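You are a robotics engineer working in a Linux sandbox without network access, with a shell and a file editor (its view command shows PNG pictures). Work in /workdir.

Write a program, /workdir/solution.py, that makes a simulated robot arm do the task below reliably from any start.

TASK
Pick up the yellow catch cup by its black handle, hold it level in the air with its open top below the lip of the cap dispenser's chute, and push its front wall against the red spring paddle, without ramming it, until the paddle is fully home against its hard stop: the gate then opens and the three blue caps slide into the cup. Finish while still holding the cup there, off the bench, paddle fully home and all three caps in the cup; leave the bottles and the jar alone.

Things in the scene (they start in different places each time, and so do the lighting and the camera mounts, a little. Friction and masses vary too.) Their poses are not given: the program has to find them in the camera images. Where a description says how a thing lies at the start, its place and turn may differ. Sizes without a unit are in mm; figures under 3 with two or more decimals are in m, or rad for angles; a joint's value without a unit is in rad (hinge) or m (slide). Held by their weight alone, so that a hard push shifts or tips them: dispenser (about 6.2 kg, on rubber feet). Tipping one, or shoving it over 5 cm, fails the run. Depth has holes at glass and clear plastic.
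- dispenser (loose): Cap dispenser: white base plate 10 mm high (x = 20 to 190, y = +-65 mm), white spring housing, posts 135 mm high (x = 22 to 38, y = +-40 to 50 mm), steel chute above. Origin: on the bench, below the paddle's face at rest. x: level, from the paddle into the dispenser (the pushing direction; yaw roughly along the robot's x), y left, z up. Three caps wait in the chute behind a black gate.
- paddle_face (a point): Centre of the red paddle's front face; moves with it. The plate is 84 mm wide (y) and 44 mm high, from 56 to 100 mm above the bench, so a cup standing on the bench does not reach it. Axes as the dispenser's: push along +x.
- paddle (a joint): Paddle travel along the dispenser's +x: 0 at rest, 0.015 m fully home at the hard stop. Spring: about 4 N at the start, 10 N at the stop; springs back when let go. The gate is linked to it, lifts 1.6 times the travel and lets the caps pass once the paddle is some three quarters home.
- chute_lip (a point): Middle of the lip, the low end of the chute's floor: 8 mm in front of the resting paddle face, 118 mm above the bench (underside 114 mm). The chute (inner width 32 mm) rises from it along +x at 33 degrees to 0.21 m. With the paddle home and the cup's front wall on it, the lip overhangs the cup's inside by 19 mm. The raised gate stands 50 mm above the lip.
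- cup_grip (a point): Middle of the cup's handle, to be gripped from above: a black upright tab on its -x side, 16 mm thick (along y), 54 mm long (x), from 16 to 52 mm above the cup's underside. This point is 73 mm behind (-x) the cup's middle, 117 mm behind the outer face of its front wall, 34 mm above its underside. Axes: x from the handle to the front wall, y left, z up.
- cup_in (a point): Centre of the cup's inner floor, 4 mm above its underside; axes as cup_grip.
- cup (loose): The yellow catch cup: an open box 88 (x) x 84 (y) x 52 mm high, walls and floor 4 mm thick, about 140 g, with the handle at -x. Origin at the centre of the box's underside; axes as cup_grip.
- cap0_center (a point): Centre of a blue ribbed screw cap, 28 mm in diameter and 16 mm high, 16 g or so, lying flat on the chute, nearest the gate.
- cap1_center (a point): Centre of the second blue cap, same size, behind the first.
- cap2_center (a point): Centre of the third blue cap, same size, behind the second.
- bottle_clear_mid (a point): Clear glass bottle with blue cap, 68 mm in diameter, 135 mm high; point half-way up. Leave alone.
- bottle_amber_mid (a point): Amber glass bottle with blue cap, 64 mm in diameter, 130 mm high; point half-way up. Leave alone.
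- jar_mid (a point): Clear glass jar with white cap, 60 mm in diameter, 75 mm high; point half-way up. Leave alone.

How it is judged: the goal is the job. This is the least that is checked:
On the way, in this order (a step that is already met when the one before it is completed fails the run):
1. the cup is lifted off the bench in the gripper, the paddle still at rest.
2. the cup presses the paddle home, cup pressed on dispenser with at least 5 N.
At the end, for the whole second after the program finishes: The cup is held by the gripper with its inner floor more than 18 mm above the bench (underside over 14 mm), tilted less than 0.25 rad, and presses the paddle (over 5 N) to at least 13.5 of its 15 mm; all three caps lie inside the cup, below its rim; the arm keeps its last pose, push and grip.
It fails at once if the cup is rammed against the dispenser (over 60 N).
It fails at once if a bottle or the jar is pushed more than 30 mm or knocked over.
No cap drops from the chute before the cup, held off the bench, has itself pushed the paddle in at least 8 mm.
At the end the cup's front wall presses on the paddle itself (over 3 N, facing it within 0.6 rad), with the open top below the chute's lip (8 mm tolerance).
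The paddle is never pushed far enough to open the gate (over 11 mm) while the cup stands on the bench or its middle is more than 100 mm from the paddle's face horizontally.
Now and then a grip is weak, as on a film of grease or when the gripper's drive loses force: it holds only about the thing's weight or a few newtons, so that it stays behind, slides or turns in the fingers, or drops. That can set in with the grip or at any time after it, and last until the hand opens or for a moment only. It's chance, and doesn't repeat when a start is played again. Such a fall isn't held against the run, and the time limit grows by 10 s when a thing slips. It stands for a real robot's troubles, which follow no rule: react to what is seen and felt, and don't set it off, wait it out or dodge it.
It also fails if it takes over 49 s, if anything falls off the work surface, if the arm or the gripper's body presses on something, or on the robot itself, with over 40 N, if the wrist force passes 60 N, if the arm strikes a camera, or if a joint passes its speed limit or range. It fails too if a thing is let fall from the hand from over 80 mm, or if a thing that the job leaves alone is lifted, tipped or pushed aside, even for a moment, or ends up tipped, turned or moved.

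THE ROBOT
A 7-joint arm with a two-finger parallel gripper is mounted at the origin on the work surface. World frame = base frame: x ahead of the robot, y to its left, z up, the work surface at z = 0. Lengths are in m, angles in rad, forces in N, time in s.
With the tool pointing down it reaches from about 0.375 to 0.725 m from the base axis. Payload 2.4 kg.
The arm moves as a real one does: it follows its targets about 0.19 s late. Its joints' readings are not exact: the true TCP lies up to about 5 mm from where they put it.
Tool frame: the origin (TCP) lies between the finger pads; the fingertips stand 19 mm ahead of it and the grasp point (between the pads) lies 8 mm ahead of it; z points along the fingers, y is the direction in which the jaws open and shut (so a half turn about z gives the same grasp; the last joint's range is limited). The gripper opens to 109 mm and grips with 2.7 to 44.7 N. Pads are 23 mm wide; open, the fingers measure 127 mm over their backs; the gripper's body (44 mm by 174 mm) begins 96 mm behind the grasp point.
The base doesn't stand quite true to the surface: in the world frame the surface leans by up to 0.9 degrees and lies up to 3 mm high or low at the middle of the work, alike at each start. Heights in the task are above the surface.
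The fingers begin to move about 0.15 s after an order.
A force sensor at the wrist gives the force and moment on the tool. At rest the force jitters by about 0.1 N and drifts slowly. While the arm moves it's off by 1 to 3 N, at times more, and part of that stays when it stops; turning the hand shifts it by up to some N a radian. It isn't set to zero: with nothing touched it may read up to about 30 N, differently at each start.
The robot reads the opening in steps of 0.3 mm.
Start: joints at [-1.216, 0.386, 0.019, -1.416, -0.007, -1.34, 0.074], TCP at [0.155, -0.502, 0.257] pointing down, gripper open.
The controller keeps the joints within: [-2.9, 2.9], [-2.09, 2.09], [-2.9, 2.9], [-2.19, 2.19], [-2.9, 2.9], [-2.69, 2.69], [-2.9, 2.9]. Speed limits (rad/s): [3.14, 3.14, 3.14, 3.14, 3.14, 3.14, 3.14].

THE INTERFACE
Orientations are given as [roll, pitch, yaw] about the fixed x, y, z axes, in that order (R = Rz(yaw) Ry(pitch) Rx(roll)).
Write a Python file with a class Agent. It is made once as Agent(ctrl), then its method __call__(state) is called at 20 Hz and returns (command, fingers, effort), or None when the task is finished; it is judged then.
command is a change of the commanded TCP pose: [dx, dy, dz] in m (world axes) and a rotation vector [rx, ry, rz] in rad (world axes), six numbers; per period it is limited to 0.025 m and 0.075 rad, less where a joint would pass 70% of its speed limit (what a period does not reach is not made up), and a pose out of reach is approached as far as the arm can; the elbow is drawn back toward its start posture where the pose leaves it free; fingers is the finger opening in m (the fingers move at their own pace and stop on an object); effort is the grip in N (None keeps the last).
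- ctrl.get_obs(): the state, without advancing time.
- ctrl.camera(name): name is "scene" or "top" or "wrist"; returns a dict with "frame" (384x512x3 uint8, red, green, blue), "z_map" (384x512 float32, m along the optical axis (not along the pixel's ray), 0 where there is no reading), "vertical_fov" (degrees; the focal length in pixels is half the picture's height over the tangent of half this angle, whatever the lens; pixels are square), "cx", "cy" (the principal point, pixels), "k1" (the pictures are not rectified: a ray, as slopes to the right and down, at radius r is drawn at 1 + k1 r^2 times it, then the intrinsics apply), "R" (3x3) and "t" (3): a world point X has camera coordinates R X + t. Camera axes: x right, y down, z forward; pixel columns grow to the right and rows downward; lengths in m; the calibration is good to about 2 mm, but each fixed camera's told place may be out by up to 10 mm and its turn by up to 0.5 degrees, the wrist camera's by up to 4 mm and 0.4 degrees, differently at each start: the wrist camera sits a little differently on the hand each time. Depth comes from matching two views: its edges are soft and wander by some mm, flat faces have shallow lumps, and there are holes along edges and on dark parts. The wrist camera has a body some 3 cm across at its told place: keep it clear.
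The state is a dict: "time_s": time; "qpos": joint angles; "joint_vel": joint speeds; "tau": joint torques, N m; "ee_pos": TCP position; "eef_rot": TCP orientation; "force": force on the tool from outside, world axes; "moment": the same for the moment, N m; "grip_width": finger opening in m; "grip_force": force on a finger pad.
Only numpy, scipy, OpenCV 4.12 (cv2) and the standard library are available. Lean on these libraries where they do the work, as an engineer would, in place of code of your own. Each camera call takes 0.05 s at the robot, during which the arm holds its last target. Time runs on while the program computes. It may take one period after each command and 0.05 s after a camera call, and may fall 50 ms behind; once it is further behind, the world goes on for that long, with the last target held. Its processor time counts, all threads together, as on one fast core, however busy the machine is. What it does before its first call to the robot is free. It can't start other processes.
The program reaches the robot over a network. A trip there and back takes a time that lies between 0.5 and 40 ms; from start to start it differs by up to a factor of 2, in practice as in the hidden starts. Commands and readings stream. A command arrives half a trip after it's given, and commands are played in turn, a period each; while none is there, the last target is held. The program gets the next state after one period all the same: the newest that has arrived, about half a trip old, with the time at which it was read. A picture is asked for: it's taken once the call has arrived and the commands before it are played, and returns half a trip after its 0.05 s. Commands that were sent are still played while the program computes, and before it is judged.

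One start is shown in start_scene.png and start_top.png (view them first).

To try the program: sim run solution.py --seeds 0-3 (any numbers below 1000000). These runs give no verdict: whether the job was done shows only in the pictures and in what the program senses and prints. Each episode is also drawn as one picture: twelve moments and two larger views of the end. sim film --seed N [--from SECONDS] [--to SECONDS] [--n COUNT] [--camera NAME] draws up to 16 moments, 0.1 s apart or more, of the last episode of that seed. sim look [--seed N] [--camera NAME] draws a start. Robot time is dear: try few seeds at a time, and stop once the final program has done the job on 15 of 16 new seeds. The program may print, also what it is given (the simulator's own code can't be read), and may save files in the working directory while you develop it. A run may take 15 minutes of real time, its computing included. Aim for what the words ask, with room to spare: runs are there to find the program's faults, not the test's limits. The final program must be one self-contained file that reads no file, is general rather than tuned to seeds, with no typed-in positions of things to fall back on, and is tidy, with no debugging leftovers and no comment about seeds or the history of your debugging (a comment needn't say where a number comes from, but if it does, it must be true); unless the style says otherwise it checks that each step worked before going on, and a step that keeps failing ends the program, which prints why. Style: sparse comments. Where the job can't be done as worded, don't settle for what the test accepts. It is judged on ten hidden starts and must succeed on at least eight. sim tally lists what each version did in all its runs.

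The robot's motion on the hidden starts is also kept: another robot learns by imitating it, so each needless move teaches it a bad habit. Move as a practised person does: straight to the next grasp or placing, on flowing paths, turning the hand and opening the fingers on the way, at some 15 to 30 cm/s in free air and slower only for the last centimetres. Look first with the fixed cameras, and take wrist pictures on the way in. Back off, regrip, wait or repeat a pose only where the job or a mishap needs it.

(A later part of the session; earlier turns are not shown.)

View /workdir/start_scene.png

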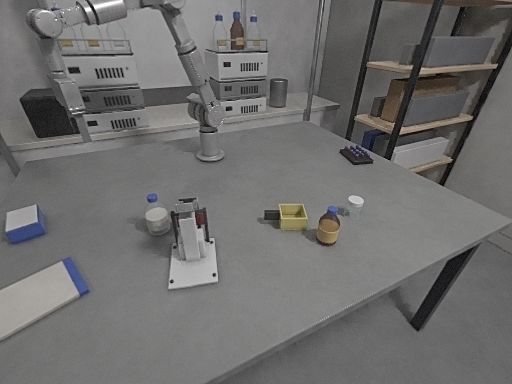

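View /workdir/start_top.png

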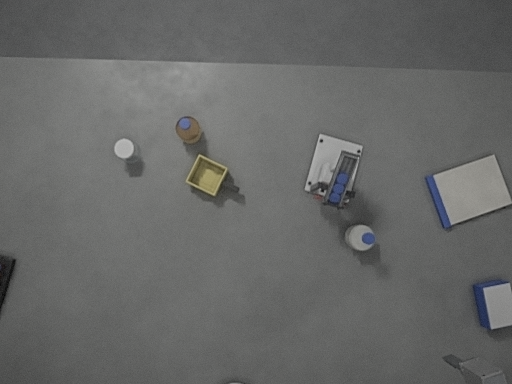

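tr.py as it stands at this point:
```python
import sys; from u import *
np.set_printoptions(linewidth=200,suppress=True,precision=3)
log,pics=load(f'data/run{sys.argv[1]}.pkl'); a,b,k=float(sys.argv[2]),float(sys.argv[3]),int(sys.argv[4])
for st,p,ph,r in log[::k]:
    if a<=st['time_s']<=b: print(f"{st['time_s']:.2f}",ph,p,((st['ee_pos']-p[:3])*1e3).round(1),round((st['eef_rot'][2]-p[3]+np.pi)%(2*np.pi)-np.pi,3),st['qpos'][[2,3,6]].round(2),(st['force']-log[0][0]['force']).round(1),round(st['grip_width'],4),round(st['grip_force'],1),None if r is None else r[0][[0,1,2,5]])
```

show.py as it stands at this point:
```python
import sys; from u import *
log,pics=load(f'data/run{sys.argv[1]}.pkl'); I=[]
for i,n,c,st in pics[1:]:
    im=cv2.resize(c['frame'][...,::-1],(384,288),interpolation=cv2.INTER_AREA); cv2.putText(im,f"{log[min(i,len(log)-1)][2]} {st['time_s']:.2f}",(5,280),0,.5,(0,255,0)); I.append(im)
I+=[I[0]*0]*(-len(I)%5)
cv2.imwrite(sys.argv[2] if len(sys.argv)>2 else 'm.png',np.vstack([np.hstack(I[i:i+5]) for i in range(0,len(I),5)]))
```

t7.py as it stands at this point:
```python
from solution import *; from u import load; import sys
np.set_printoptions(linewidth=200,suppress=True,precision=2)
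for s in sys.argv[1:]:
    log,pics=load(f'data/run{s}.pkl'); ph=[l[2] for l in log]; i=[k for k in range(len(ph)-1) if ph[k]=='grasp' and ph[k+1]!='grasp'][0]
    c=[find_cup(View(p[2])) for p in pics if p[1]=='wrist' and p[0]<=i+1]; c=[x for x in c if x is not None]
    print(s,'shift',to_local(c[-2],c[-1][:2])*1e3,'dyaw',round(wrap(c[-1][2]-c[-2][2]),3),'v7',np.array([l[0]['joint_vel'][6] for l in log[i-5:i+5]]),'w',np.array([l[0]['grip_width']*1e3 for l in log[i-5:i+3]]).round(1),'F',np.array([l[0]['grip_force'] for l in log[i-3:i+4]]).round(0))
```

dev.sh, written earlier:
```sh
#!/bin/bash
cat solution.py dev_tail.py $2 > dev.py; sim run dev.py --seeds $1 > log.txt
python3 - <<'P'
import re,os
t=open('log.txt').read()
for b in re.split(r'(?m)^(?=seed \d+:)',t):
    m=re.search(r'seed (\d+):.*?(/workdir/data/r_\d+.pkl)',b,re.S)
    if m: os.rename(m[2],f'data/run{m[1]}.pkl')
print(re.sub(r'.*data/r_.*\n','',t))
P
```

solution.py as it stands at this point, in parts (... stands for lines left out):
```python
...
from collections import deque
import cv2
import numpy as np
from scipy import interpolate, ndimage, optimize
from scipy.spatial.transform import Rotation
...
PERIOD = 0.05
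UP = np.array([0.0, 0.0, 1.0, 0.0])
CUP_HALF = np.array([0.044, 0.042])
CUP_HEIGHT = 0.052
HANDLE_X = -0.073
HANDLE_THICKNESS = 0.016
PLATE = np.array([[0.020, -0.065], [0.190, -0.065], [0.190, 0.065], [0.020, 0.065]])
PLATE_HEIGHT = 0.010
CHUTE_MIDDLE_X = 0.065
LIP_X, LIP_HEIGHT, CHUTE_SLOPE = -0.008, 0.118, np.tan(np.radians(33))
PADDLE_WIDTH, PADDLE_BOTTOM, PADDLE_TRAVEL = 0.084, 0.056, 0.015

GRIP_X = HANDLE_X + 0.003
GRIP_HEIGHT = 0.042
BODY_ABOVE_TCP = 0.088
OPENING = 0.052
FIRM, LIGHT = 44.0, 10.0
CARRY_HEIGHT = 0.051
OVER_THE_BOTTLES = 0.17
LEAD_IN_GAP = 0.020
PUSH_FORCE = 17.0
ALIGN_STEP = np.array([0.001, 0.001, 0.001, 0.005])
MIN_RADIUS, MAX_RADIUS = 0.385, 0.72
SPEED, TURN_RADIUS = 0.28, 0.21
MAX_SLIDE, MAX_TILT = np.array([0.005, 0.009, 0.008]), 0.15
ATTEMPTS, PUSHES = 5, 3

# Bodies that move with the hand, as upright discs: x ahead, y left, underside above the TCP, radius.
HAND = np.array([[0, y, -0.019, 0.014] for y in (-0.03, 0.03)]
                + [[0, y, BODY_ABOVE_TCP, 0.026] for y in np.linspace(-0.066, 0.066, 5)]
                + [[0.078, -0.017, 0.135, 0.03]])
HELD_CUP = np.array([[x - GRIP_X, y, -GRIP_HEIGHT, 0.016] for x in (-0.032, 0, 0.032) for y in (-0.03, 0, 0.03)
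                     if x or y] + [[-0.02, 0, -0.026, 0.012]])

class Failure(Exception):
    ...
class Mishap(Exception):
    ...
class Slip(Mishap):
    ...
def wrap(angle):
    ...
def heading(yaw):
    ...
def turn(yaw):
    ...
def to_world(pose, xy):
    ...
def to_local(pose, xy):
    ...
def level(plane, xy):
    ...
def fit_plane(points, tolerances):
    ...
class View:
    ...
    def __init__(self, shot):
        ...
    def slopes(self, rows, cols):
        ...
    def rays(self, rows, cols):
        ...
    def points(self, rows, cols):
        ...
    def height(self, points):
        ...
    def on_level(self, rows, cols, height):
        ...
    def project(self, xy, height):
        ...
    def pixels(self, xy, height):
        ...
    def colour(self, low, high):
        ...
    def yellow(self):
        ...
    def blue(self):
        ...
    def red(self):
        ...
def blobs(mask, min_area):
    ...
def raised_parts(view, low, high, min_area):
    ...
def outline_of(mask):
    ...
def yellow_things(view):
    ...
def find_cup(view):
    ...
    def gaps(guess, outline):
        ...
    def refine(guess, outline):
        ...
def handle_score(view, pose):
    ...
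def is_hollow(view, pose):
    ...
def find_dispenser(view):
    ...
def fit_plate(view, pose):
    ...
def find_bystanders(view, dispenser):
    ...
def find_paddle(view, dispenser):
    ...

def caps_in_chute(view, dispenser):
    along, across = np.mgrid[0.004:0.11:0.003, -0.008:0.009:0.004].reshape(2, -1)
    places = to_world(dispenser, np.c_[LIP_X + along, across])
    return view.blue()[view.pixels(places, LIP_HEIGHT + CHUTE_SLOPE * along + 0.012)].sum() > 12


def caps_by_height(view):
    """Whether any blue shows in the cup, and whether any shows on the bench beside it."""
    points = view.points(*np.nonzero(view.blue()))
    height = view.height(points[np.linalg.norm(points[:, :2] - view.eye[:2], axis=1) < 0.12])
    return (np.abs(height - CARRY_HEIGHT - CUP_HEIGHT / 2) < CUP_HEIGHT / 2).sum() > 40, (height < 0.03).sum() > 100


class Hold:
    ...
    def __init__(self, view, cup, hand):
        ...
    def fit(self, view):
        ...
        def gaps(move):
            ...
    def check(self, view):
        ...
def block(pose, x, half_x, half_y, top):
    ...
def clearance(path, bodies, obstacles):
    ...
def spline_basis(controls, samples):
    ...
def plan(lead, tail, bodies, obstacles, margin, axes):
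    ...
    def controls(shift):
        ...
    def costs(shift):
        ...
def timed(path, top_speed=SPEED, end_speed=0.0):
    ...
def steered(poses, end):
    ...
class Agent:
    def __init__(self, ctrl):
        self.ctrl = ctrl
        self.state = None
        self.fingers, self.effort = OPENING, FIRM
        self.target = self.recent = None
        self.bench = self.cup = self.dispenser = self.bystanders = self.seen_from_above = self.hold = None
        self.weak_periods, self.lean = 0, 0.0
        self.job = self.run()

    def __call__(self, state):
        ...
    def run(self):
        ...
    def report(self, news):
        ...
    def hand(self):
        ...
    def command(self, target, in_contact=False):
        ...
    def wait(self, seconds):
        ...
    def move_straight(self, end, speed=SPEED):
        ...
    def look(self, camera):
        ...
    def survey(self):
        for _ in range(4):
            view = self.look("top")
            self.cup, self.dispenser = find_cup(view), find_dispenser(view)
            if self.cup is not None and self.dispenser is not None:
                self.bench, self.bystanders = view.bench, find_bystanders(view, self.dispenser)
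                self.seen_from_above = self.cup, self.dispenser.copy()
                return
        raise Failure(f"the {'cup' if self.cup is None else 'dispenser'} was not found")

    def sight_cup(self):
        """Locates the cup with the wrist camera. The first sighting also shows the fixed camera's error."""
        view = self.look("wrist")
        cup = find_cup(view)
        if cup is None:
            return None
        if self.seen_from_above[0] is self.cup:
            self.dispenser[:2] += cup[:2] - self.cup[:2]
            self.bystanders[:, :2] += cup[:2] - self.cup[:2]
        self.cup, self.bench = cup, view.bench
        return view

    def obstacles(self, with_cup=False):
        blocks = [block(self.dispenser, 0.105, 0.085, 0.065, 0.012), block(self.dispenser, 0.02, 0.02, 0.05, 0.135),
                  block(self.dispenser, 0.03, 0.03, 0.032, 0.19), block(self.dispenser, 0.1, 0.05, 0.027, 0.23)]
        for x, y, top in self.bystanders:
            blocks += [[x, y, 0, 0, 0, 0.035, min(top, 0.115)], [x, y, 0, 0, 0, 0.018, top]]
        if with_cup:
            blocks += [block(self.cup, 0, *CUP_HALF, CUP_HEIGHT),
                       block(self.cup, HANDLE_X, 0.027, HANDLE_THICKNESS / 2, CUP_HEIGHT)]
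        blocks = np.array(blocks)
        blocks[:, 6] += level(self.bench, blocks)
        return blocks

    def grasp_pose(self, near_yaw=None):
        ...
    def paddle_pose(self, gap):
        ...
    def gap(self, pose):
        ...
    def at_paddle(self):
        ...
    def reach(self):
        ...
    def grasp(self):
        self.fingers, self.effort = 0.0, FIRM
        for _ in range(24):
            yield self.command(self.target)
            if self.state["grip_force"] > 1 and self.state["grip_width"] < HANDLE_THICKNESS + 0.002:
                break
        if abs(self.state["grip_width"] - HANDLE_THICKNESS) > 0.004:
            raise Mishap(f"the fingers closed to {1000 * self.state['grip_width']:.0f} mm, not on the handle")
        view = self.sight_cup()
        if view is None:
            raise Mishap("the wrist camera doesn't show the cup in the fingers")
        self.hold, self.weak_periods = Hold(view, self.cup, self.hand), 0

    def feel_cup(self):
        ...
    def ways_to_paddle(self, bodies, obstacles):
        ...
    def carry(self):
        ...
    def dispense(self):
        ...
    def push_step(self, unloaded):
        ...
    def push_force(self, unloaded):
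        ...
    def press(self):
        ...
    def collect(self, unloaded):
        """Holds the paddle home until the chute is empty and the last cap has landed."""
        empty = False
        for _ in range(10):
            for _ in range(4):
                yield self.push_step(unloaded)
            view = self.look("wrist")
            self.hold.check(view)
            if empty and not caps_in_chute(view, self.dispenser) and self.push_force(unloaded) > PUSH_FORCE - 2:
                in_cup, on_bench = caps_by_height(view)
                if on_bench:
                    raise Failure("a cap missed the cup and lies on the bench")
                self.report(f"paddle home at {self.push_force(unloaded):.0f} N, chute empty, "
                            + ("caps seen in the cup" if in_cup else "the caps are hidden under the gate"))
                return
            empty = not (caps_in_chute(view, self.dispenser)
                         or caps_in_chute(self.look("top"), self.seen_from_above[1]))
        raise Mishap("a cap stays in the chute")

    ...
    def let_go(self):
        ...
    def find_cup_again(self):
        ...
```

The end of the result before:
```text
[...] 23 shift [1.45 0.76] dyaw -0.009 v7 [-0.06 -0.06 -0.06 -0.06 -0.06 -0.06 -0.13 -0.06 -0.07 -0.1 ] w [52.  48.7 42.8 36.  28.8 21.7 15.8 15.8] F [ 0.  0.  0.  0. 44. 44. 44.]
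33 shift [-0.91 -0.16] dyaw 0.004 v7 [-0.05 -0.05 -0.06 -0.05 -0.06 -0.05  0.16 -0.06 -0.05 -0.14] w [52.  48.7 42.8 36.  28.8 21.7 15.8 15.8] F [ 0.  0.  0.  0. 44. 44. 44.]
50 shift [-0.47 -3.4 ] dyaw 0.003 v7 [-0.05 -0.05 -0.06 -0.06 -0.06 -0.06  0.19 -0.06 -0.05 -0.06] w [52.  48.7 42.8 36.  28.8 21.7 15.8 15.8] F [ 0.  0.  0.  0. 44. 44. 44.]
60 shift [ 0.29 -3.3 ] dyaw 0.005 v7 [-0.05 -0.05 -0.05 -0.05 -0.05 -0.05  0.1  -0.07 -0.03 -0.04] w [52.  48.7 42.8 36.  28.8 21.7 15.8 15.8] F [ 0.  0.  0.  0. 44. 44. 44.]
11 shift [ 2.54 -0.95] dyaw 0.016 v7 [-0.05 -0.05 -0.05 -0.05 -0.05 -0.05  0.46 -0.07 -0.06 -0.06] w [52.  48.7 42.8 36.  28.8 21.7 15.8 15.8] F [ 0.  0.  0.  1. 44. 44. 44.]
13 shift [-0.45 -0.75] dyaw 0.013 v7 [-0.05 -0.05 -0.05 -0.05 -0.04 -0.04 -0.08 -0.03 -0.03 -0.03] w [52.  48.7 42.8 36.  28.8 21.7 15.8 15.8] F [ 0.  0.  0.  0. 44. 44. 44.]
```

```bash
cd /workdir; python3 tr.py 11 12.4 15.3 2 | cut -c1-135; python3 show.py 11
```

View /workdir/m.png

```text
12.49 dispense/collect [ 0.441 -0.12   0.098 -0.61 ] [-10.7   2.2  -1.2] -0.001 [-0.05 -1.88  0.39] [-13.6   7.2   2.3] 0.0158 43.9 [ 0
12.59 dispense/collect [ 0.441 -0.12   0.098 -0.61 ] [-10.6   2.4  -1.3] 0.001 [-0.05 -1.88  0.39] [-14.    8.3   2.3] 0.0158 43.9 [ 0.
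12.69 let_go/move_straight [ 0.44  -0.119  0.098 -0.61 ] [-4.1 -0.2 -0.2] 0.004 [-0.05 -1.87  0.39] [-8.9  6.6  2.1] 0.0189 3.0 [-0.001
12.85 let_go/move_straight [ 0.435 -0.116  0.098 -0.61 ] [ 0.8 -3.  -0.3] 0.006 [-0.05 -1.87  0.38] [-5.9  3.6 -2.2] 0.0293 3.4 [-0.003
12.95 let_go/move_straight [ 0.426 -0.111  0.098 -0.61 ] [10.3 -8.6 -0.5] 0.006 [-0.05 -1.87  0.39] [-5.4  3.1 -2.1] 0.0298 3.3 [-0.005
13.05 let_go/move_straight [ 0.416 -0.105  0.098 -0.61 ] [ 18.  -12.6  -0.8] 0.006 [-0.05 -1.88  0.39] [-2.6  2.3 -1.8] 0.0209 2.3 [-0.
13.15 let_go/move_straight [ 0.406 -0.099  0.098 -0.61 ] [ 23.8 -16.    0.2] 0.001 [-0.06 -1.9   0.4 ] [ 0.6 -0.2 -1.5] 0.0158 44.7 [-0
13.25 let_go/move_straight [ 0.398 -0.094  0.098 -0.61 ] [ 22.4 -16.2   1.1] 0.002 [-0.06 -1.93  0.4 ] [-1.  -0.  -0.5] 0.0158 44.7 [-0
13.35 let_go/move_straight [ 0.391 -0.09   0.098 -0.61 ] [ 17.9 -13.    1.2] 0.001 [-0.07 -1.96  0.42] [ 0.3  0.  -2.5] 0.0158 44.7 [-0
13.45 let_go/move_straight [ 0.387 -0.088  0.098 -0.61 ] [ 13.6 -10.1   1.4] 0.001 [-0.07 -1.99  0.42] [ 0.5  0.8 -2.3] 0.0158 44.7 [-0
13.55 let_go/move_straight [ 0.386 -0.087  0.098 -0.61 ] [ 8.6 -7.   1.5] 0.001 [-0.07 -2.01  0.43] [-0.6 -0.5 -1.5] 0.0158 44.7 [-0.00
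13.65 let_go [ 0.385 -0.086  0.097 -0.61 ] [ 4.5 -4.5  2.4] 0.001 [-0.07 -2.02  0.43] [ 0.2 -0.4 -2.1] 0.0158 44.7 [ 0.     0.    -0.00
13.75 let_go [ 0.385 -0.086  0.092 -0.61 ] [ 1.7 -3.   7.3] 0.001 [-0.08 -2.03  0.44] [-0.1 -0.3 -2. ] 0.0158 44.7 [ 0.     0.    -0.00
13.85 let_go [ 0.385 -0.086  0.082 -0.61 ] [ 0.7 -2.3 16.5] 0.001 [-0.08 -2.04  0.44] [ 0.1  0.2 -2.2] 0.0158 44.7 [ 0.     0.    -0.00
13.95 let_go [ 0.385 -0.086  0.071 -0.61 ] [ 0.8 -2.2 23.6] 0.0 [-0.08 -2.04  0.44] [ 0.7  0.  -1.7] 0.0158 44.7 [ 0.     0.    -0.005 
14.05 let_go [ 0.385 -0.086  0.062 -0.61 ] [ 0.4 -2.1 23.9] 0.001 [-0.08 -2.05  0.43] [-0.9  0.3 -0.7] 0.0161 12.6 [ 0.     0.    -0.00
14.15 let_go [ 0.385 -0.086  0.055 -0.61 ] [ 0.  -1.9 20.5] 0.001 [-0.08 -2.07  0.43] [-0.5 -0.3 -2.6] 0.0161 12.6 [ 0.     0.    -0.00
14.25 let_go [ 0.385 -0.086  0.051 -0.61 ] [-0.2 -1.8 15.9] 0.001 [-0.08 -2.08  0.43] [ 0.3  0.3 -2. ] 0.0161 12.6 [ 0.     0.    -0.00
14.35 let_go [ 0.385 -0.086  0.049 -0.61 ] [-0.3 -1.8 10.5] 0.001 [-0.08 -2.08  0.43] [-0.3  0.5 -2.8] 0.0161 12.6 [ 0.     0.    -0.00
14.45 let_go/wait [ 0.385 -0.086  0.048 -0.61 ] [-0.3 -1.9  8. ] 0.0 [-0.08 -2.09  0.43] [-5.5  2.2 25.6] 0.0161 12.8 [0. 0. 0. 0.]
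14.55 let_go [ 0.385 -0.086  0.048 -0.61 ] [-0.3 -1.8  5.6] 0.0 [-0.08 -2.09  0.42] [-5.8  1.2 25.6] 0.0161 12.9 [0. 0. 0. 0.]
14.65 let_go [ 0.385 -0.086  0.048 -0.61 ] [-0.4 -1.9  4.4] 0.0 [-0.08 -2.09  0.42] [-5.8  2.7 26. ] 0.0161 13.0 [0. 0. 0. 0.]
14.75 let_go [ 0.385 -0.086  0.048 -0.61 ] [ 1.7 -2.2  2.7] -0.001 [-0.08 -2.09  0.42] [ 0.3  1.  -0.5] 0.0191 0.1 [0. 0. 0. 0.]
14.85 let_go [ 0.385 -0.086  0.048 -0.61 ] [ 1.2 -2.1  1.7] 0.0 [-0.08 -2.09  0.42] [-0.1  0.6  0.5] 0.0319 0.0 [0. 0. 0. 0.]
14.95 let_go [ 0.385 -0.086  0.048 -0.61 ] [-0.1 -2.   1.3] 0.0 [-0.08 -2.09  0.42] [ 0.2 -0.1  0.4] 0.0462 0.0 [0. 0. 0. 0.]
15.10 reach/move_straight [ 0.382 -0.085  0.048 -0.611] [ 2.2 -3.5  1.7] 0.0 [-0.08 -2.09  0.42] [0.2 0.2 0.5] 0.0518 0.0 [-0.002  0.00
15.20 reach/move_straight [ 0.377 -0.082  0.047 -0.612] [ 7.4 -6.   2.5] 0.001 [-0.08 -2.09  0.42] [-0.1 -0.1  0.3] 0.052 0.0 [-0.002  
15.30 reach/move_straight [ 0.374 -0.081  0.046 -0.612] [ 8.3 -6.4  1.8] 0.002 [-0.08 -2.1   0.42] [ 0.2 -0.3  0.3] 0.052 0.0 [-0.001
```

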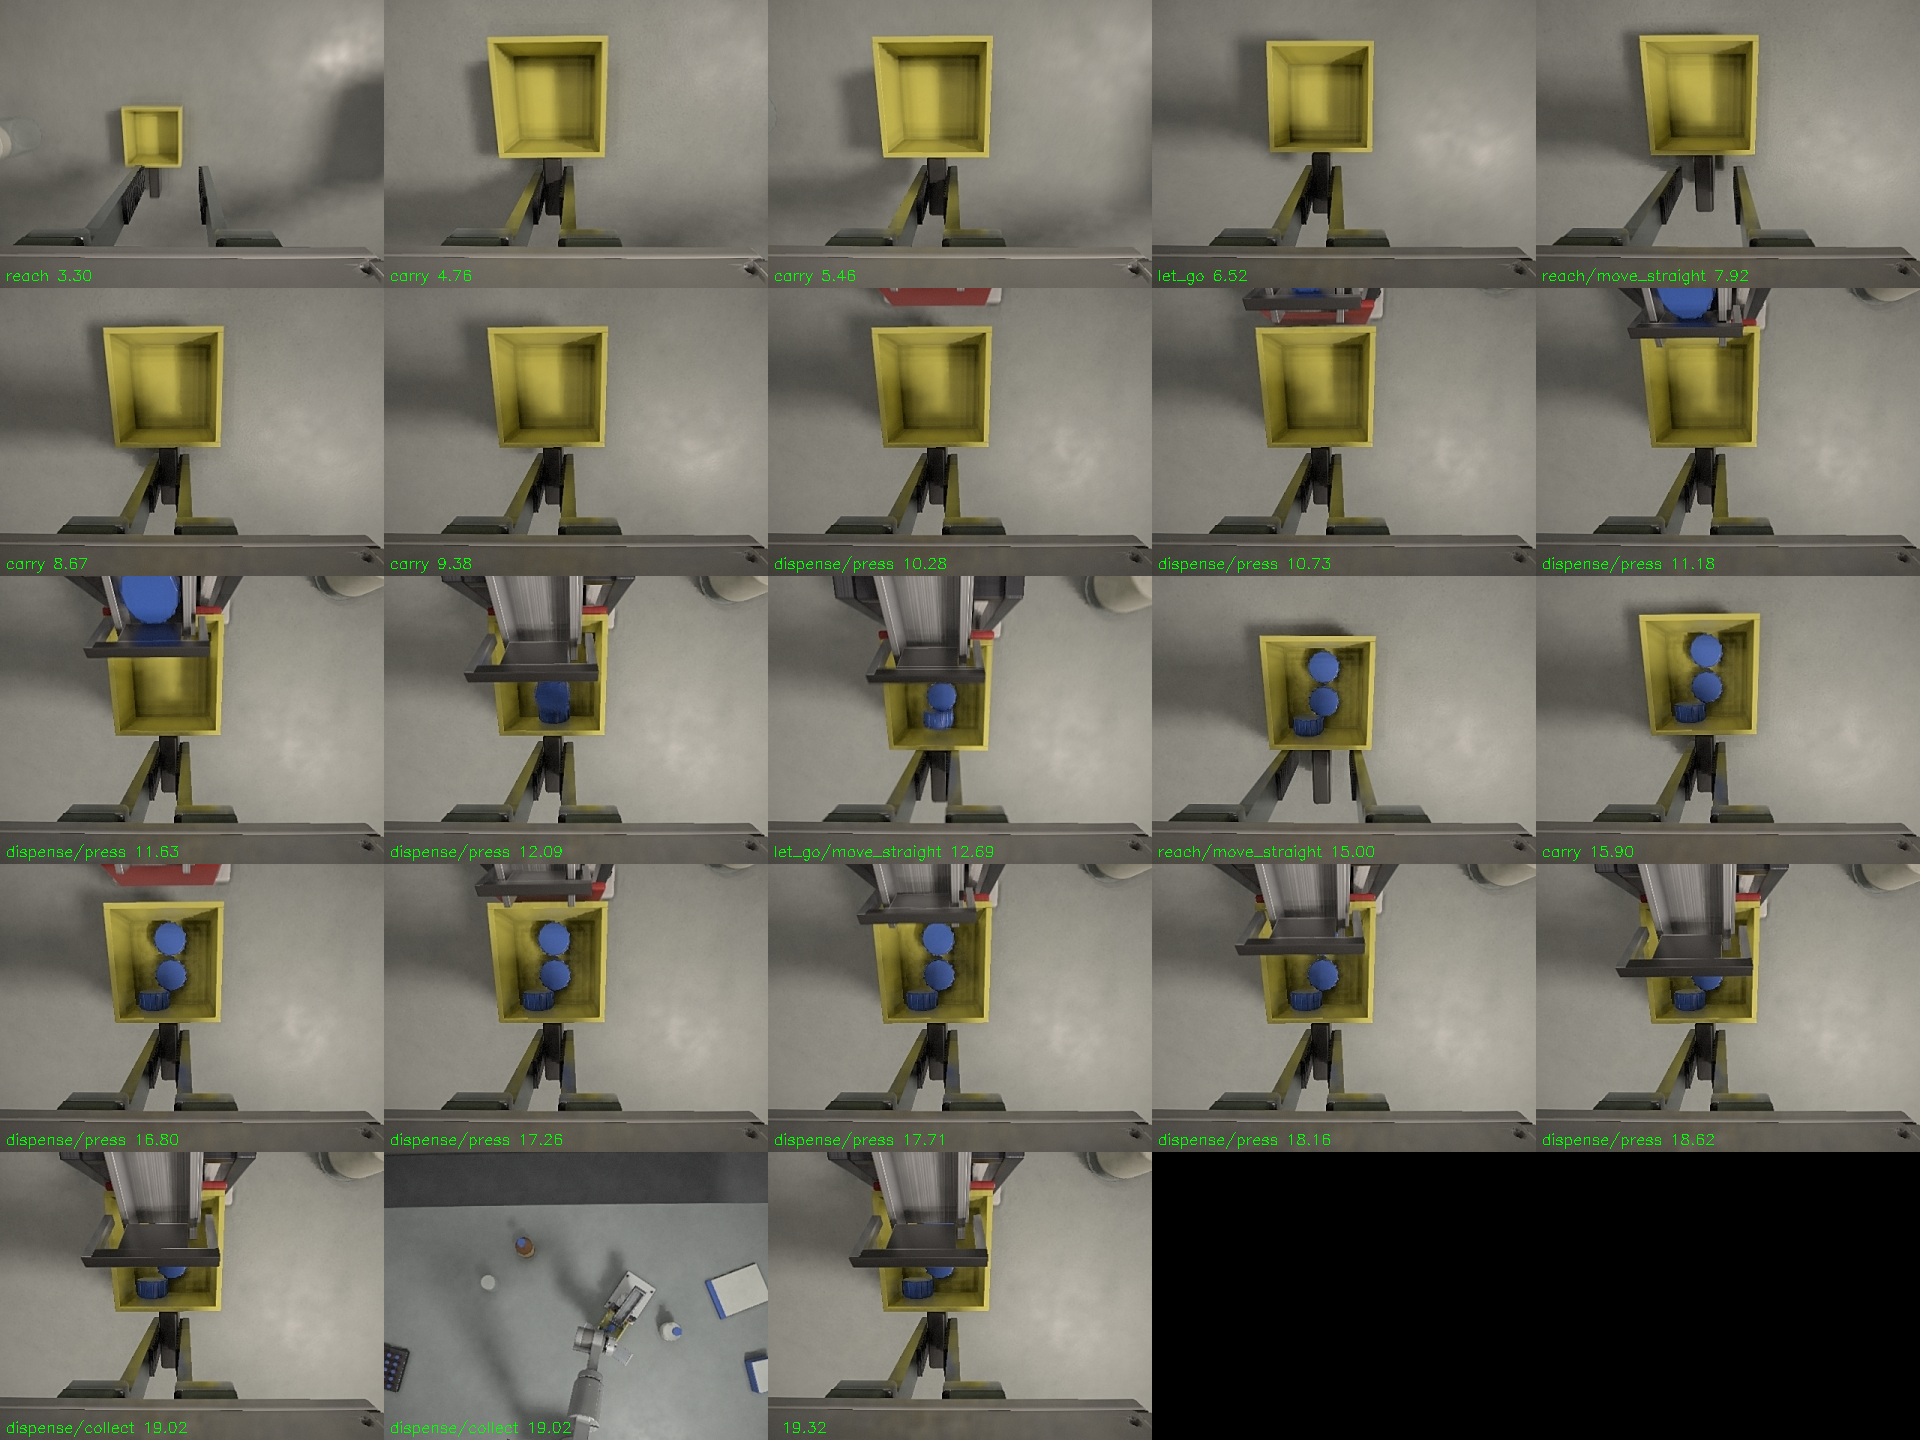

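```bash
cd /workdir; python3 - <<'E'
s=open('solution.py').read()
s=s.replace("FIRM, LIGHT = 44.0, 10.0","FIRM, LIGHT = 44.0, 6.0")
s=s.replace('''        self.fingers, self.effort = 0.0, FIRM
        for _ in range(24):
            yield self.command(self.target)
            if self.state["grip_force"] > 1 and self.state["grip_width"] < HANDLE_THICKNESS + 0.002:
                break
''','''        """Closes softly, as snapping shut would jerk the wrist, and then firms up."""
        self.effort = LIGHT
        for tick in range(24):
            self.fingers = np.clip(HANDLE_THICKNESS + 0.014 - 0.002 * tick, 0, HANDLE_THICKNESS + 0.006)
            yield self.command(self.target)
            if self.state["grip_force"] > 1 and self.state["grip_width"] < HANDLE_THICKNESS + 0.001:
                break
        self.fingers = 0.0
        for self.effort in (0.4 * FIRM, FIRM):
            yield self.command(self.target)
''')
open('solution.py','w').write(s)
E
./dev.sh 10,12,44; python3 t7.py 10 12 44; python3 tr.py 10 4.9 6.3 1 | cut -c1-135
```

```text
seed 10: ran (13.15 s)
  peaks (forces smoothed over 0.04 s; joint_speed as a share of its limit): {'wrist_N': 19.65, 'joint_speed': 0.21}
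  printed:
    paddle [0.0065 0.0119]
    11.8 s: paddle home at 18 N, chute empty, caps seen in the cup
    moves [(0.0, 0.0, -0.0), (-0.3, 1.5, -0.04), (-0.2, 1.1, -0.02), (-0.2, 0.8, -0.01), (0.1, 0.4, -0.0), (-0.2, -0.3, 0.0), (-0.2, -0.2, 0.0), (-0.1, 0.7, 0.0), (-0.3, 1.4, -0.01), (-0.5, 1.7, -0.01)]
    hold [-0.0724 -0.0032  0.0419  0.0041] travel 0.014797890700383277
seed 12: ran (11.54 s)
  peaks (forces smoothed over 0.04 s; joint_speed as a share of its limit): {'wrist_N': 16.82, 'joint_speed': 0.28}
  printed:
    paddle [0.004  0.0002]
    10.2 s: paddle home at 17 N, chute empty, caps seen in the cup
    moves [(0.0, -0.2, 0.0), (0.1, -0.7, 0.01), (0.1, -1.2, 0.0), (0.3, -1.6, 0.02), (0.0, -1.6, 0.02), (-0.1, -1.4, 0.02), (-0.1, -0.4, 0.01), (-0.1, -0.5, 0.01), (-0.1, -0.6, 0.01), (-0.2, -0.4, 0.01)]
    hold [-0.0698 -0.0012  0.0435  0.0005] travel 0.014463838445511117
seed 44: ran (14.38 s)
  peaks (forces smoothed over 0.04 s; joint_speed as a share of its limit): {'wrist_N': 17.94, 'joint_speed': 0.23}
  printed:
    paddle [0.0049 0.0054]
    13.0 s: paddle home at 17 N, chute empty, caps seen in the cup
    moves [(0.1, -0.8, 0.02), (0.1, -0.9, 0.03), (0.2, -0.7, 0.02), (0.0, -0.5, 0.02), (0.1, -0.8, 0.03), (0.0, -1.4, 0.03), (0.1, -1.8, 0.04), (0.1, -1.6, 0.04), (-0.1, -0.9, 0.03), (-0.1, -0.9, 0.03), (0.0, -0.8, 0.03), (-0.1, -1.1, 0.03)]
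    hold [-0.0695 -0.0035  0.0428  0.004 ] travel 0.014759959246073148
seed 10 drawn, picture: /workdir/pics/film_41_10.png
seed 12 drawn, picture: /workdir/pics/film_41_12.png
seed 44 drawn, picture: /workdir/pics/film_41_44.png
3 run

10 shift [0.3  4.32] dyaw -0.002 v7 [-0.03  0.01 -0.06 -0.07 -0.18  0.02 -0.09 -0.03 -0.03 -0.04] w [24.5 21.7 19.4 17.1 16.1 15.8 15.8 15.8] F [ 0.  0.  6. 18. 44. 44. 44.]
12 shift [-0.1  -0.69] dyaw 0.001 v7 [-0.06 -0.06 -0.06 -0.06 -0.09 -0.06 -0.06 -0.04 -0.04 -0.05] w [25.  21.9 19.6 17.3 16.1 16.1 15.8 15.8] F [ 0.  0.  6. 18. 44. 44. 44.]
44 shift [-0.51  5.18] dyaw -0.004 v7 [-0.05 -0.07 -0.06 -0.06  0.07 -0.03 -0.06 -0.04 -0.03 -0.05] w [25.  21.9 19.6 17.3 16.3 16.1 15.8 15.8] F [ 0.  0.  6. 18. 44. 44. 44.]
4.91 reach [0.577 0.245 0.051 1.593] [ 0.4 -1.6 14.2] 0.002 [ 0.38 -1.44 -0.92] [ 0.2 -0.1 -0.3] 0.052 0.0 [ 0.     0.    -0.001  0.   
4.96 reach [0.577 0.245 0.049 1.593] [ 0.2 -1.7 11.6] 0.002 [ 0.37 -1.44 -0.92] [ 0.8 -0.1 -0.5] 0.052 0.0 [ 0.     0.    -0.001  0.   
5.01 reach [0.577 0.245 0.048 1.593] [ 0.  -1.8  9.7] 0.002 [ 0.37 -1.45 -0.92] [-0.1 -0.8 -0.1] 0.052 0.0 [ 0.     0.    -0.001  0.   
5.06 grasp [0.577 0.245 0.048 1.593] [-0.  -1.9  7.3] 0.001 [ 0.36 -1.45 -0.93] [ 0.6 -0.7 -0.2] 0.052 0.0 [0. 0. 0. 0.]
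5.11 grasp [0.577 0.245 0.048 1.593] [-0.  -1.9  5.5] 0.001 [ 0.35 -1.45 -0.93] [ 0.2 -0.7 -0.6] 0.052 0.0 [0. 0. 0. 0.]
5.16 grasp [0.577 0.245 0.048 1.593] [-0.1 -1.9  4. ] 0.001 [ 0.35 -1.45 -0.93] [-0.5 -0.4  0.1] 0.052 0.0 [0. 0. 0. 0.]
5.21 grasp [0.577 0.245 0.048 1.593] [-0.2 -1.9  2.9] 0.001 [ 0.34 -1.45 -0.94] [-0.3  0.  -0.3] 0.052 0.0 [0. 0. 0. 0.]
5.26 grasp [0.577 0.245 0.048 1.593] [-0.5 -2.1  2.1] 0.001 [ 0.34 -1.45 -0.94] [ 0.2 -0.3 -0.3] 0.0487 0.0 [0. 0. 0. 0.]
5.31 grasp [0.577 0.245 0.048 1.593] [-0.9 -2.2  1.5] 0.001 [ 0.33 -1.45 -0.94] [ 0.4 -0.4  0. ] 0.0428 0.0 [0. 0. 0. 0.]
5.36 grasp [0.577 0.245 0.048 1.593] [-1.4 -2.4  1. ] 0.002 [ 0.32 -1.45 -0.94] [ 0.5 -0.3 -0.3] 0.036 0.0 [0. 0. 0. 0.]
5.41 grasp [0.577 0.245 0.048 1.593] [-1.7 -2.5  0.7] 0.002 [ 0.32 -1.45 -0.95] [ 0.4  0.2 -0.2] 0.0288 0.0 [0. 0. 0. 0.]
5.46 grasp [0.577 0.245 0.048 1.593] [-1.4 -2.4  0.7] 0.0 [ 0.31 -1.45 -0.95] [ 0.7 -0.5 -0.3] 0.0245 0.0 [0. 0. 0. 0.]
5.51 grasp [0.577 0.245 0.048 1.593] [-1.1 -2.4  0.8] -0.003 [ 0.31 -1.44 -0.95] [0.7 0.1 0. ] 0.0217 0.1 [0. 0. 0. 0.]
5.56 grasp [0.577 0.245 0.048 1.593] [-0.9 -2.3  0.9] -0.002 [ 0.3  -1.44 -0.95] [-0.1 -0.1 -0.1] 0.0194 0.1 [0. 0. 0. 0.]
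5.61 grasp [0.577 0.245 0.048 1.593] [-0.7 -2.3  1. ] -0.002 [ 0.3  -1.44 -0.96] [ 0.3 -0.1  0.3] 0.0171 0.1 [0. 0. 0. 0.]
5.66 grasp [0.577 0.245 0.048 1.593] [-0.7 -2.1  1. ] -0.002 [ 0.29 -1.44 -0.96] [ 0.1  0.1 -0.5] 0.0161 5.9 [0. 0. 0. 0.]
5.71 grasp [0.577 0.245 0.048 1.593] [-1.2 -2.2  1. ] 0.002 [ 0.29 -1.44 -0.97] [ 0.3 -0.3  0.1] 0.0158 17.5 [0. 0. 0. 0.]
5.76 carry [0.577 0.245 0.05  1.592] [-1.1 -2.1 -0.8] 0.003 [ 0.29 -1.44 -0.97] [-0.1 -0.5 -0.6] 0.0158 43.9 [-0.    -0.     0.002 -0. 
5.86 carry [0.577 0.245 0.052 1.592] [-1.1 -2.  -2.7] 0.003 [ 0.28 -1.44 -0.97] [ 0.2 -0.4 -0.4] 0.0158 43.9 [-0.    -0.     0.002 -0. 
5.91 carry [0.577 0.244 0.055 1.591] [-1.  -1.7 -5.5] 0.004 [ 0.27 -1.43 -0.98] [ 0.1  0.1 -1.2] 0.0158 43.9 [-0.    -0.     0.003 -0.0
5.96 carry [0.576 0.244 0.06  1.588] [ -1.   -1.1 -10.2] 0.007 [ 0.27 -1.43 -0.98] [ 0.7  0.  -2. ] 0.0158 43.9 [-0.    -0.001  0.005 -
6.01 carry [0.576 0.242 0.066 1.581] [ -0.8   0.5 -16. ] 0.014 [ 0.27 -1.43 -0.98] [ 0.3  0.  -1.9] 0.0158 43.9 [-0.    -0.002  0.006 -
6.06 carry [0.575 0.239 0.073 1.567] [ -0.4   3.7 -22. ] 0.028 [ 0.27 -1.43 -0.98] [ 0.2 -0.  -2. ] 0.0158 43.9 [-0.001 -0.003  0.007 -
6.11 carry [0.574 0.235 0.08  1.545] [  0.1   8.5 -26.4] 0.049 [ 0.26 -1.43 -0.98] [-0.2 -1.  -2.6] 0.0158 43.9 [-0.001 -0.005  0.007 -
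6.16 carry [0.572 0.229 0.085 1.515] [  1.6  14.8 -28. ] 0.075 [ 0.26 -1.42 -0.98] [-0.4 -0.5 -2.6] 0.0158 43.9 [-0.002 -0.006  0.006 -
6.21 carry [0.57  0.221 0.09  1.478] [  4.2  21.1 -27. ] 0.104 [ 0.25 -1.42 -0.98] [-0.6 -0.1 -2.9] 0.0158 43.9 [-0.002 -0.008  0.005 -
6.26 carry [0.568 0.212 0.093 1.435] [  6.8  27.4 -24.1] 0.132 [ 0.25 -1.42 -0.98] [ 1.1 -0.9 -2.2] 0.0158 43.9 [-0.002 -0.009  0.003 -
```

```bash
cd /workdir; python3 - <<'E'
s=open('solution.py').read()
s=s.replace('''        for self.effort in (0.4 * FIRM, FIRM):
''','''        for share in (0.4, 1.0):
            self.effort = share * FIRM
''')
s=s.replace('''        blocks = [block(self.dispenser, 0.105, 0.085, 0.065, 0.012), block(self.dispenser, 0.02, 0.02, 0.05, 0.135),
                  block(self.dispenser, 0.03, 0.03, 0.032, 0.19), block(self.dispenser, 0.1, 0.05, 0.027, 0.23)]
''','''        blocks = [block(self.dispenser, *box) for box in DISPENSER_BOXES]
''')
s=s.replace('''# Bodies that move''','''# Plate, paddle with posts, gate and chute as upright boxes: middle x, half length, half width, top.
DISPENSER_BOXES = [(0.105, 0.085, 0.065, 0.012), (0.02, 0.02, 0.05, 0.135), (0.018, 0.018, 0.032, 0.165),
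                   (0.093, 0.057, 0.027, 0.23)]
# Bodies that move''')
s=s.replace('''        self.target = self.recent = None
        self.bench = self.cup = self.dispenser = self.bystanders = self.seen_from_above = self.hold = None
''','''        self.target = self.recent = self.hold = None
        self.bench = self.cup = self.dispenser = self.bystanders = self.dispenser_from_above = None
        self.registered = False
''').replace("self.seen_from_above = self.cup, self.dispenser.copy()","self.dispenser_from_above = self.dispenser.copy()").replace("self.seen_from_above[1]","self.dispenser_from_above")
s=s.replace('''        if self.seen_from_above[0] is self.cup:
''','''        if not self.registered:
            self.registered = True
''')
s=s.replace("def caps_by_height(view):","def caps_below(view):").replace("caps_by_height","caps_below")
open('solution.py','w').write(s)
E
sed -n '/^# -*- acting/,$p;' solution.py >/dev/null; awk 'length>120' solution.py; sed -n '1,52p' solution.py; sed -n '/^class Agent/,$p' solution.py; OMP_NUM_THREADS=1 python3 t6.py | grep Counter
```

```text
"""Picks up the catch cup by its handle and presses the dispenser's paddle with it until the caps are in.

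Things have poses (x, y, yaw); the hand points down and has a pose (x, y, z, yaw). The hand's yaw is
kept unwrapped, so that it turns the way the last joint allows.
"""
from collections import deque

import cv2
import numpy as np
from scipy import interpolate, ndimage, optimize
from scipy.spatial.transform import Rotation

cv2.setNumThreads(1)

PERIOD = 0.05
UP = np.array([0.0, 0.0, 1.0, 0.0])

CUP_HALF = np.array([0.044, 0.042])
CUP_HEIGHT = 0.052
HANDLE_X = -0.073
HANDLE_THICKNESS = 0.016
PLATE = np.array([[0.020, -0.065], [0.190, -0.065], [0.190, 0.065], [0.020, 0.065]])
PLATE_HEIGHT = 0.010
CHUTE_MIDDLE_X = 0.065
LIP_X, LIP_HEIGHT, CHUTE_SLOPE = -0.008, 0.118, np.tan(np.radians(33))
PADDLE_WIDTH, PADDLE_BOTTOM, PADDLE_TRAVEL = 0.084, 0.056, 0.015

GRIP_X = HANDLE_X + 0.003
GRIP_HEIGHT = 0.042
BODY_ABOVE_TCP = 0.088
OPENING = 0.052
FIRM, LIGHT = 44.0, 6.0
CARRY_HEIGHT = 0.051
OVER_THE_BOTTLES = 0.17
LEAD_IN_GAP = 0.020
PUSH_FORCE = 17.0
ALIGN_STEP = np.array([0.001, 0.001, 0.001, 0.005])
MIN_RADIUS, MAX_RADIUS = 0.385, 0.72
SPEED, TURN_RADIUS = 0.28, 0.21
MAX_SLIDE, MAX_TILT = np.array([0.005, 0.009, 0.008]), 0.15
ATTEMPTS, PUSHES = 5, 3

# Plate, paddle with posts, gate and chute as upright boxes: middle x, half length, half width, top.
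DISPENSER_BOXES = [(0.105, 0.085, 0.065, 0.012), (0.02, 0.02, 0.05, 0.135), (0.018, 0.018, 0.032, 0.165),
                   (0.093, 0.057, 0.027, 0.23)]
# Bodies that move with the hand, as upright discs: x ahead, y left, underside above the TCP, radius.
HAND = np.array([[0, y, -0.019, 0.014] for y in (-0.03, 0.03)]
                + [[0, y, BODY_ABOVE_TCP, 0.026] for y in np.linspace(-0.066, 0.066, 5)]
                + [[0.078, -0.017, 0.135, 0.03]])
HELD_CUP = np.array([[x - GRIP_X, y, -GRIP_HEIGHT, 0.016] for x in (-0.032, 0, 0.032) for y in (-0.03, 0, 0.03)
                     if x or y] + [[-0.02, 0, -0.026, 0.012]])

class Agent:
    def __init__(self, ctrl):
        self.ctrl = ctrl
        self.state = None
        self.fingers, self.effort = OPENING, FIRM
        self.target = self.recent = self.hold = None
        self.bench = self.cup = self.dispenser = self.bystanders = self.dispenser_from_above = None
        self.registered = False
        self.weak_periods, self.lean = 0, 0.0
        self.job = self.run()

    def __call__(self, state):
        self.state = state
        return next(self.job, None)

    def run(self):
        self.target = np.r_[self.state["ee_pos"], self.state["eef_rot"][2]]
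        self.recent = deque([self.target], maxlen=9)
        try:
            self.survey()
            for attempt in range(ATTEMPTS):
                try:
                    if attempt:
                        yield from self.let_go()
                        yield from self.find_cup_again()
                    yield from self.reach()
                    yield from self.grasp()
                    yield from self.carry()
                    yield from self.dispense()
                    return
                except Mishap as mishap:
                    self.report(mishap)
            yield from self.let_go()
            raise Failure(f"{ATTEMPTS} attempts went wrong")
        except Failure as failure:
            self.report(f"stopped, because {failure}")

    def report(self, news):
        print(f"{self.state['time_s']:.1f} s: {news}")

    # -- motion

    @property
    def hand(self):
        return np.r_[self.state["ee_pos"], self.target[3] + wrap(self.state["eef_rot"][2] - self.target[3])]

    def command(self, target, in_contact=False):
        change = target - self.target
        self.target = np.array(target)
        self.recent.append(self.target)
        if not in_contact:
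            # The controller drops what it can't do at a joint's limit, so ask for that again.
            slack = np.array([0.005, 0.005, 0.005, 0.012])
            expected = np.clip(self.hand, np.min(self.recent, 0) - slack, np.max(self.recent, 0) + slack)
            change = change + np.clip(0.3 * (expected - self.hand), -2 * slack, 2 * slack)
        return np.r_[change[:3], 0, 0, change[3]], self.fingers, self.effort

    def wait(self, seconds):
        for _ in range(round(seconds / PERIOD)):
            yield self.command(self.target)

    def move_straight(self, end, speed=SPEED):
        for pose in timed(np.linspace(self.target, end, 40), speed):
            yield self.command(pose)

    def look(self, camera):
        return View(self.ctrl.camera(camera))

    # -- the scene

    def survey(self):
        for _ in range(4):
            view = self.look("top")
            self.cup, self.dispenser = find_cup(view), find_dispenser(view)
            if self.cup is not None and self.dispenser is not None:
                self.bench, self.bystanders = view.bench, find_bystanders(view, self.dispenser)
                self.dispenser_from_above = self.dispenser.copy()
                return
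        raise Failure(f"the {'cup' if self.cup is None else 'dispenser'} was not found")

    def sight_cup(self):
        """Locates the cup with the wrist camera. The first sighting also shows the fixed camera's error."""
        view = self.look("wrist")
        cup = find_cup(view)
        if cup is None:
            return None
        if not self.registered:
            self.registered = True
            self.dispenser[:2] += cup[:2] - self.cup[:2]
            self.bystanders[:, :2] += cup[:2] - self.cup[:2]
        self.cup, self.bench = cup, view.bench
        return view

    def obstacles(self, with_cup=False):
        blocks = [block(self.dispenser, *box) for box in DISPENSER_BOXES]
        for x, y, top in self.bystanders:
            blocks += [[x, y, 0, 0, 0, 0.035, min(top, 0.115)], [x, y, 0, 0, 0, 0.018, top]]
        if with_cup:
            blocks += [block(self.cup, 0, *CUP_HALF, CUP_HEIGHT),
                       block(self.cup, HANDLE_X, 0.027, HANDLE_THICKNESS / 2, CUP_HEIGHT)]
        blocks = np.array(blocks)
        blocks[:, 6] += level(self.bench, blocks)
        return blocks

    def grasp_pose(self, near_yaw=None):
        """The camera is put on the cup's side of the hand, where it can watch the cup and the paddle."""
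        xy = to_world(self.cup, [GRIP_X, 0])
        if near_yaw is None:
            near_yaw = np.arctan2(xy[1], xy[0]) + 0.15
        pose = np.r_[xy, level(self.bench, xy) + GRIP_HEIGHT, near_yaw + wrap(self.cup[2] - near_yaw)]
        # Beside a bottle or a post, grip a little higher so that the gripper's body stays above it.
        if clearance(pose[None], HAND[2:], self.obstacles())[0] < 0.008:
            pose[2] += 0.011
        return pose

    def paddle_pose(self, gap):
        """The hand's pose that puts the cup's front wall this far before the resting paddle."""
        xy = to_world(self.dispenser, self.hold.offset[:2] - [CUP_HALF[0] + gap, 0])
        z = level(self.bench, to_world(self.dispenser, [-CUP_HALF[0], 0])) + self.hold.offset[2] + CARRY_HEIGHT
        return np.r_[xy, z, self.dispenser[2] + self.hold.offset[3]]

    def gap(self, pose):
        return -to_local(self.paddle_pose(0), pose[:2])[0]

    def at_paddle(self):
        x, y = to_local(self.paddle_pose(0), self.target[:2])
        return x > -0.03 and abs(y) < 0.1 and abs(self.target[3] - self.dispenser[2]) < 0.6

    # -- steps

    def reach(self):
        goal = self.grasp_pose()
        low = self.target[2] < goal[2] + 0.08
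        if low and abs(wrap(goal[3] - self.target[3])) < 1:
            goal = self.grasp_pose(self.target[3])
            if clearance(np.linspace(self.target, goal, 20), HAND[:2], self.obstacles(True)).min() > -0.004:
                yield from self.move_straight(goal, 0.12)
                return
        lead = [self.target] + [self.target + rise * UP for rise in (0.04, 0.08) if low]
        descent = np.clip(self.target[2] - goal[2], 0.08, 0.13)
        tail = [goal + share * descent * UP for share in (1, 0.45, 0)]
        path = plan(lead, tail, HAND, self.obstacles(), 0.05, [0, 1, 2])
        if clearance(path, HAND, self.obstacles()).min() < -0.003:
            raise Failure("there is no room for the hand at the cup's handle")
        poses, sighted = timed(path), False
        while len(poses):
            yield self.command(poses[0])
            poses = poses[1:]
            to_go = np.linalg.norm((goal - self.target) * [1, 1, 1, 0.1])
            if not sighted and to_go < 0.12 and len(poses) % 2 and self.sight_cup():
                sighted, goal = True, self.grasp_pose(goal[3])
                if np.linalg.norm((goal - poses[-1]) * [1, 1, 1, 0.1]) > 0.04:
                    raise Mishap("the cup is not where it first seemed")
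                poses = steered(poses, goal)
            if not sighted and to_go < 0.05:
                raise Mishap("the wrist camera doesn't show the cup")
        for _ in range(30):
            if abs(self.hand[3] - goal[3]) < 0.05:
                break
            yield self.command(goal)

    def grasp(self):
        """Closes softly, as snapping shut would jerk the wrist, and then firms up."""
        self.effort = LIGHT
        for tick in range(24):
            self.fingers = np.clip(HANDLE_THICKNESS + 0.014 - 0.002 * tick, 0, HANDLE_THICKNESS + 0.006)
            yield self.command(self.target)
            if self.state["grip_force"] > 1 and self.state["grip_width"] < HANDLE_THICKNESS + 0.001:
                break
        self.fingers = 0.0
        for share in (0.4, 1.0):
            self.effort = share * FIRM
            yield self.command(self.target)
        if abs(self.state["grip_width"] - HANDLE_THICKNESS) > 0.004:
            raise Mishap(f"the fingers closed to {1000 * self.state['grip_width']:.0f} mm, not on the handle")
        view = self.sight_cup()
        if view is None:
            raise Mishap("the wrist camera doesn't show the cup in the fingers")
        self.hold, self.weak_periods = Hold(view, self.cup, self.hand), 0

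    def feel_cup(self):
        if self.state["grip_width"] < HANDLE_THICKNESS - 0.005:
            raise Slip("the cup fell from the fingers")
        self.weak_periods = self.weak_periods + 1 if self.state["grip_force"] < 0.4 * FIRM else 0
        if self.weak_periods > 8:
            raise Slip("the grip has lost its force")

    def ways_to_paddle(self, bodies, obstacles):
        """Paths for the cup, the simplest first: straight in, round the things, over them."""
        start, lifted = self.target, self.target + CARRY_HEIGHT * UP
        tail = [self.paddle_pose(LEAD_IN_GAP + more) for more in (0.035, 0.015, 0)]
        ahead, aside = to_local(tail[-1], start[:2])
        if -0.06 < ahead < 0 and abs(aside) < 0.03 and abs(start[3] - tail[-1][3]) < 0.3:
            yield spline_basis(4, 80) @ [start, lifted, (lifted + 2 * tail[-1]) / 3, tail[-1]]
        yield plan([start, lifted], tail, bodies, obstacles, 0.035, [0, 1, 3])
        lead = [start + share * OVER_THE_BOTTLES * UP for share in (0, 0.8, 1)]
        over = [tail[0] + (OVER_THE_BOTTLES - CARRY_HEIGHT) * UP, tail[0], *tail]
        yield plan(lead, over, bodies, obstacles, 0.035, [0, 1, 3])

    def carry(self):
        if self.at_paddle():
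            # Lying under the paddle, the cup has to come out before it can go up.
            back = (0.032 - self.gap(self.target)) * heading(self.dispenser[2])
            yield from self.move_straight(self.target + np.r_[-back, 0.002, 0], 0.1)
        bodies, obstacles = np.vstack([HAND[2:], HELD_CUP]), self.obstacles()
        for path in self.ways_to_paddle(bodies, obstacles):
            room = clearance(path, bodies, obstacles)
            if room.min() > min(0.006, room[0] - 0.004):
                break
        else:
            raise Failure("there is no clear way to the dispenser")
        poses = timed(path, end_speed=0.045)
        for tick, pose in enumerate(poses):
            yield self.command(pose)
            self.feel_cup()
            if tick % 20 == 12 and tick < len(poses) - 6:
                self.hold.check(self.look("wrist"))

    def dispense(self):
        for attempt in range(PUSHES):
            if attempt:
                yield from self.move_straight(self.paddle_pose(0.026), 0.08)
                yield from self.wait(0.3)
            try:
                unloaded = yield from self.press()
                yield from self.collect(unloaded)
                return
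            except Slip:
                raise
            except Mishap as mishap:
                self.report(mishap)
        raise Failure(f"{PUSHES} pushes went wrong")

    def push_step(self, unloaded):
        """Advances the more slowly the nearer the push is to its force, and keeps the cup in line."""
        self.feel_cup()
        load = self.state["force"] - unloaded
        if np.linalg.norm(load) > 32:
            raise Mishap("the cup met too much resistance")
        advance = PERIOD * np.clip(0.002 * (PUSH_FORCE - self.push_force(unloaded)), 0, 0.035)
        gap = self.gap(self.target)
        if gap < -PADDLE_TRAVEL - 0.03:
            raise Mishap("the cup went on without meeting the hard stop")
        aim = self.paddle_pose(gap)
        if self.push_force(unloaded) > 2:
            # Under load the arm also gives way sideways; lean against that.
            self.lean = np.clip(self.lean - 0.15 * to_local(aim, self.hand[:2])[1], -0.012, 0.012)
        aim[:2] = to_world(aim, [0, self.lean])
        align = np.clip(aim - self.target, -ALIGN_STEP, ALIGN_STEP)
        return self.command(self.target + align + np.r_[advance * heading(self.dispenser[2]), 0, 0], in_contact=True)

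    def push_force(self, unloaded):
        return (unloaded - self.state["force"])[:2] @ heading(self.dispenser[2])

    def press(self):
        """Pushes the paddle home; returns what the force sensor read before the touch."""
        free = deque([self.state["force"]], maxlen=7)
        paddle, next_look, self.lean = None, 0, 0.0
        untouched = self.hand
        for tick in range(160):
            gap = self.gap(self.hand)
            if gap > 0.008:
                free.append(self.state["force"])
            unloaded = np.median(free, 0)
            if self.push_force(unloaded) < 2:
                untouched = self.hand
            elif self.push_force(unloaded) > PUSH_FORCE - 2:
                travel = max(-gap, self.gap(untouched) - gap)
                if travel < PADDLE_TRAVEL - 0.004:
                    raise Mishap(f"the cup was stopped after {1000 * travel:.0f} mm of the paddle's travel")
                return unloaded
            yield self.push_step(unloaded)
            if gap < 0.03 and tick >= next_look:
                view = self.look("wrist")
                self.hold.check(view)
                next_look = tick + 8
                if paddle is None and gap > 0.008:
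                    paddle, self.bench = find_paddle(view, self.dispenser), view.bench
                    if paddle is None:
                        next_look = tick + 3
                    else:
                        self.dispenser[:2] = paddle
        raise Mishap("the push did not build up")

    def collect(self, unloaded):
        """Holds the paddle home until the chute is empty and the last cap has landed."""
        empty = False
        for _ in range(10):
            for _ in range(4):
                yield self.push_step(unloaded)
            view = self.look("wrist")
            self.hold.check(view)
            if empty and not caps_in_chute(view, self.dispenser) and self.push_force(unloaded) > PUSH_FORCE - 2:
                in_cup, on_bench = caps_below(view)
                if on_bench:
                    raise Failure("a cap missed the cup and lies on the bench")
                self.report(f"paddle home at {self.push_force(unloaded):.0f} N, chute empty, "
                            + ("caps seen in the cup" if in_cup else "the caps are hidden under the gate"))
                return
            empty = not (caps_in_chute(view, self.dispenser)
                         or caps_in_chute(self.look("top"), self.dispenser_from_above))
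        raise Mishap("a cap stays in the chute")

    # -- after a mishap

    def let_go(self):
        """Stands the cup on the bench if it is still between the fingers, and opens the hand."""
        if self.hold is not None:
            held = self.state["grip_width"] > HANDLE_THICKNESS - 0.005
            if self.at_paddle() and held:
                yield from self.move_straight(self.paddle_pose(0.04), 0.12)
            down = self.target.copy()
            down[2] = level(self.bench, to_world(self.target, [-GRIP_X, 0])) + self.hold.offset[2] + 0.001
            for pose in timed(np.linspace(self.target, down, 40), 0.12):
                if self.state["grip_width"] < HANDLE_THICKNESS - 0.005:
                    break
                if pose[2] < down[2] + 0.02:
                    self.effort = LIGHT
                yield self.command(pose)
            yield from self.wait(0.1)
        self.hold, self.fingers = None, OPENING
        for _ in range(20):
            if self.state["grip_width"] > OPENING - 0.004:
                break
            yield self.command(self.target)

    def find_cup_again(self):
        for height in (0.0, 0.15, 0.26):
            if height > self.target[2]:
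                yield from self.move_straight(self.target + (height - self.target[2]) * UP)
            if self.sight_cup():
                return
        self.cup = find_cup(self.look("top"))
        if self.cup is None:
            raise Failure("the cup is not to be seen standing on the bench")
Counter({'ok': 389, 'there is no clear way to the dispenser': 10, 'high grip': np.int64(8), "there is no room for the hand at the cup's handle": 1})
```

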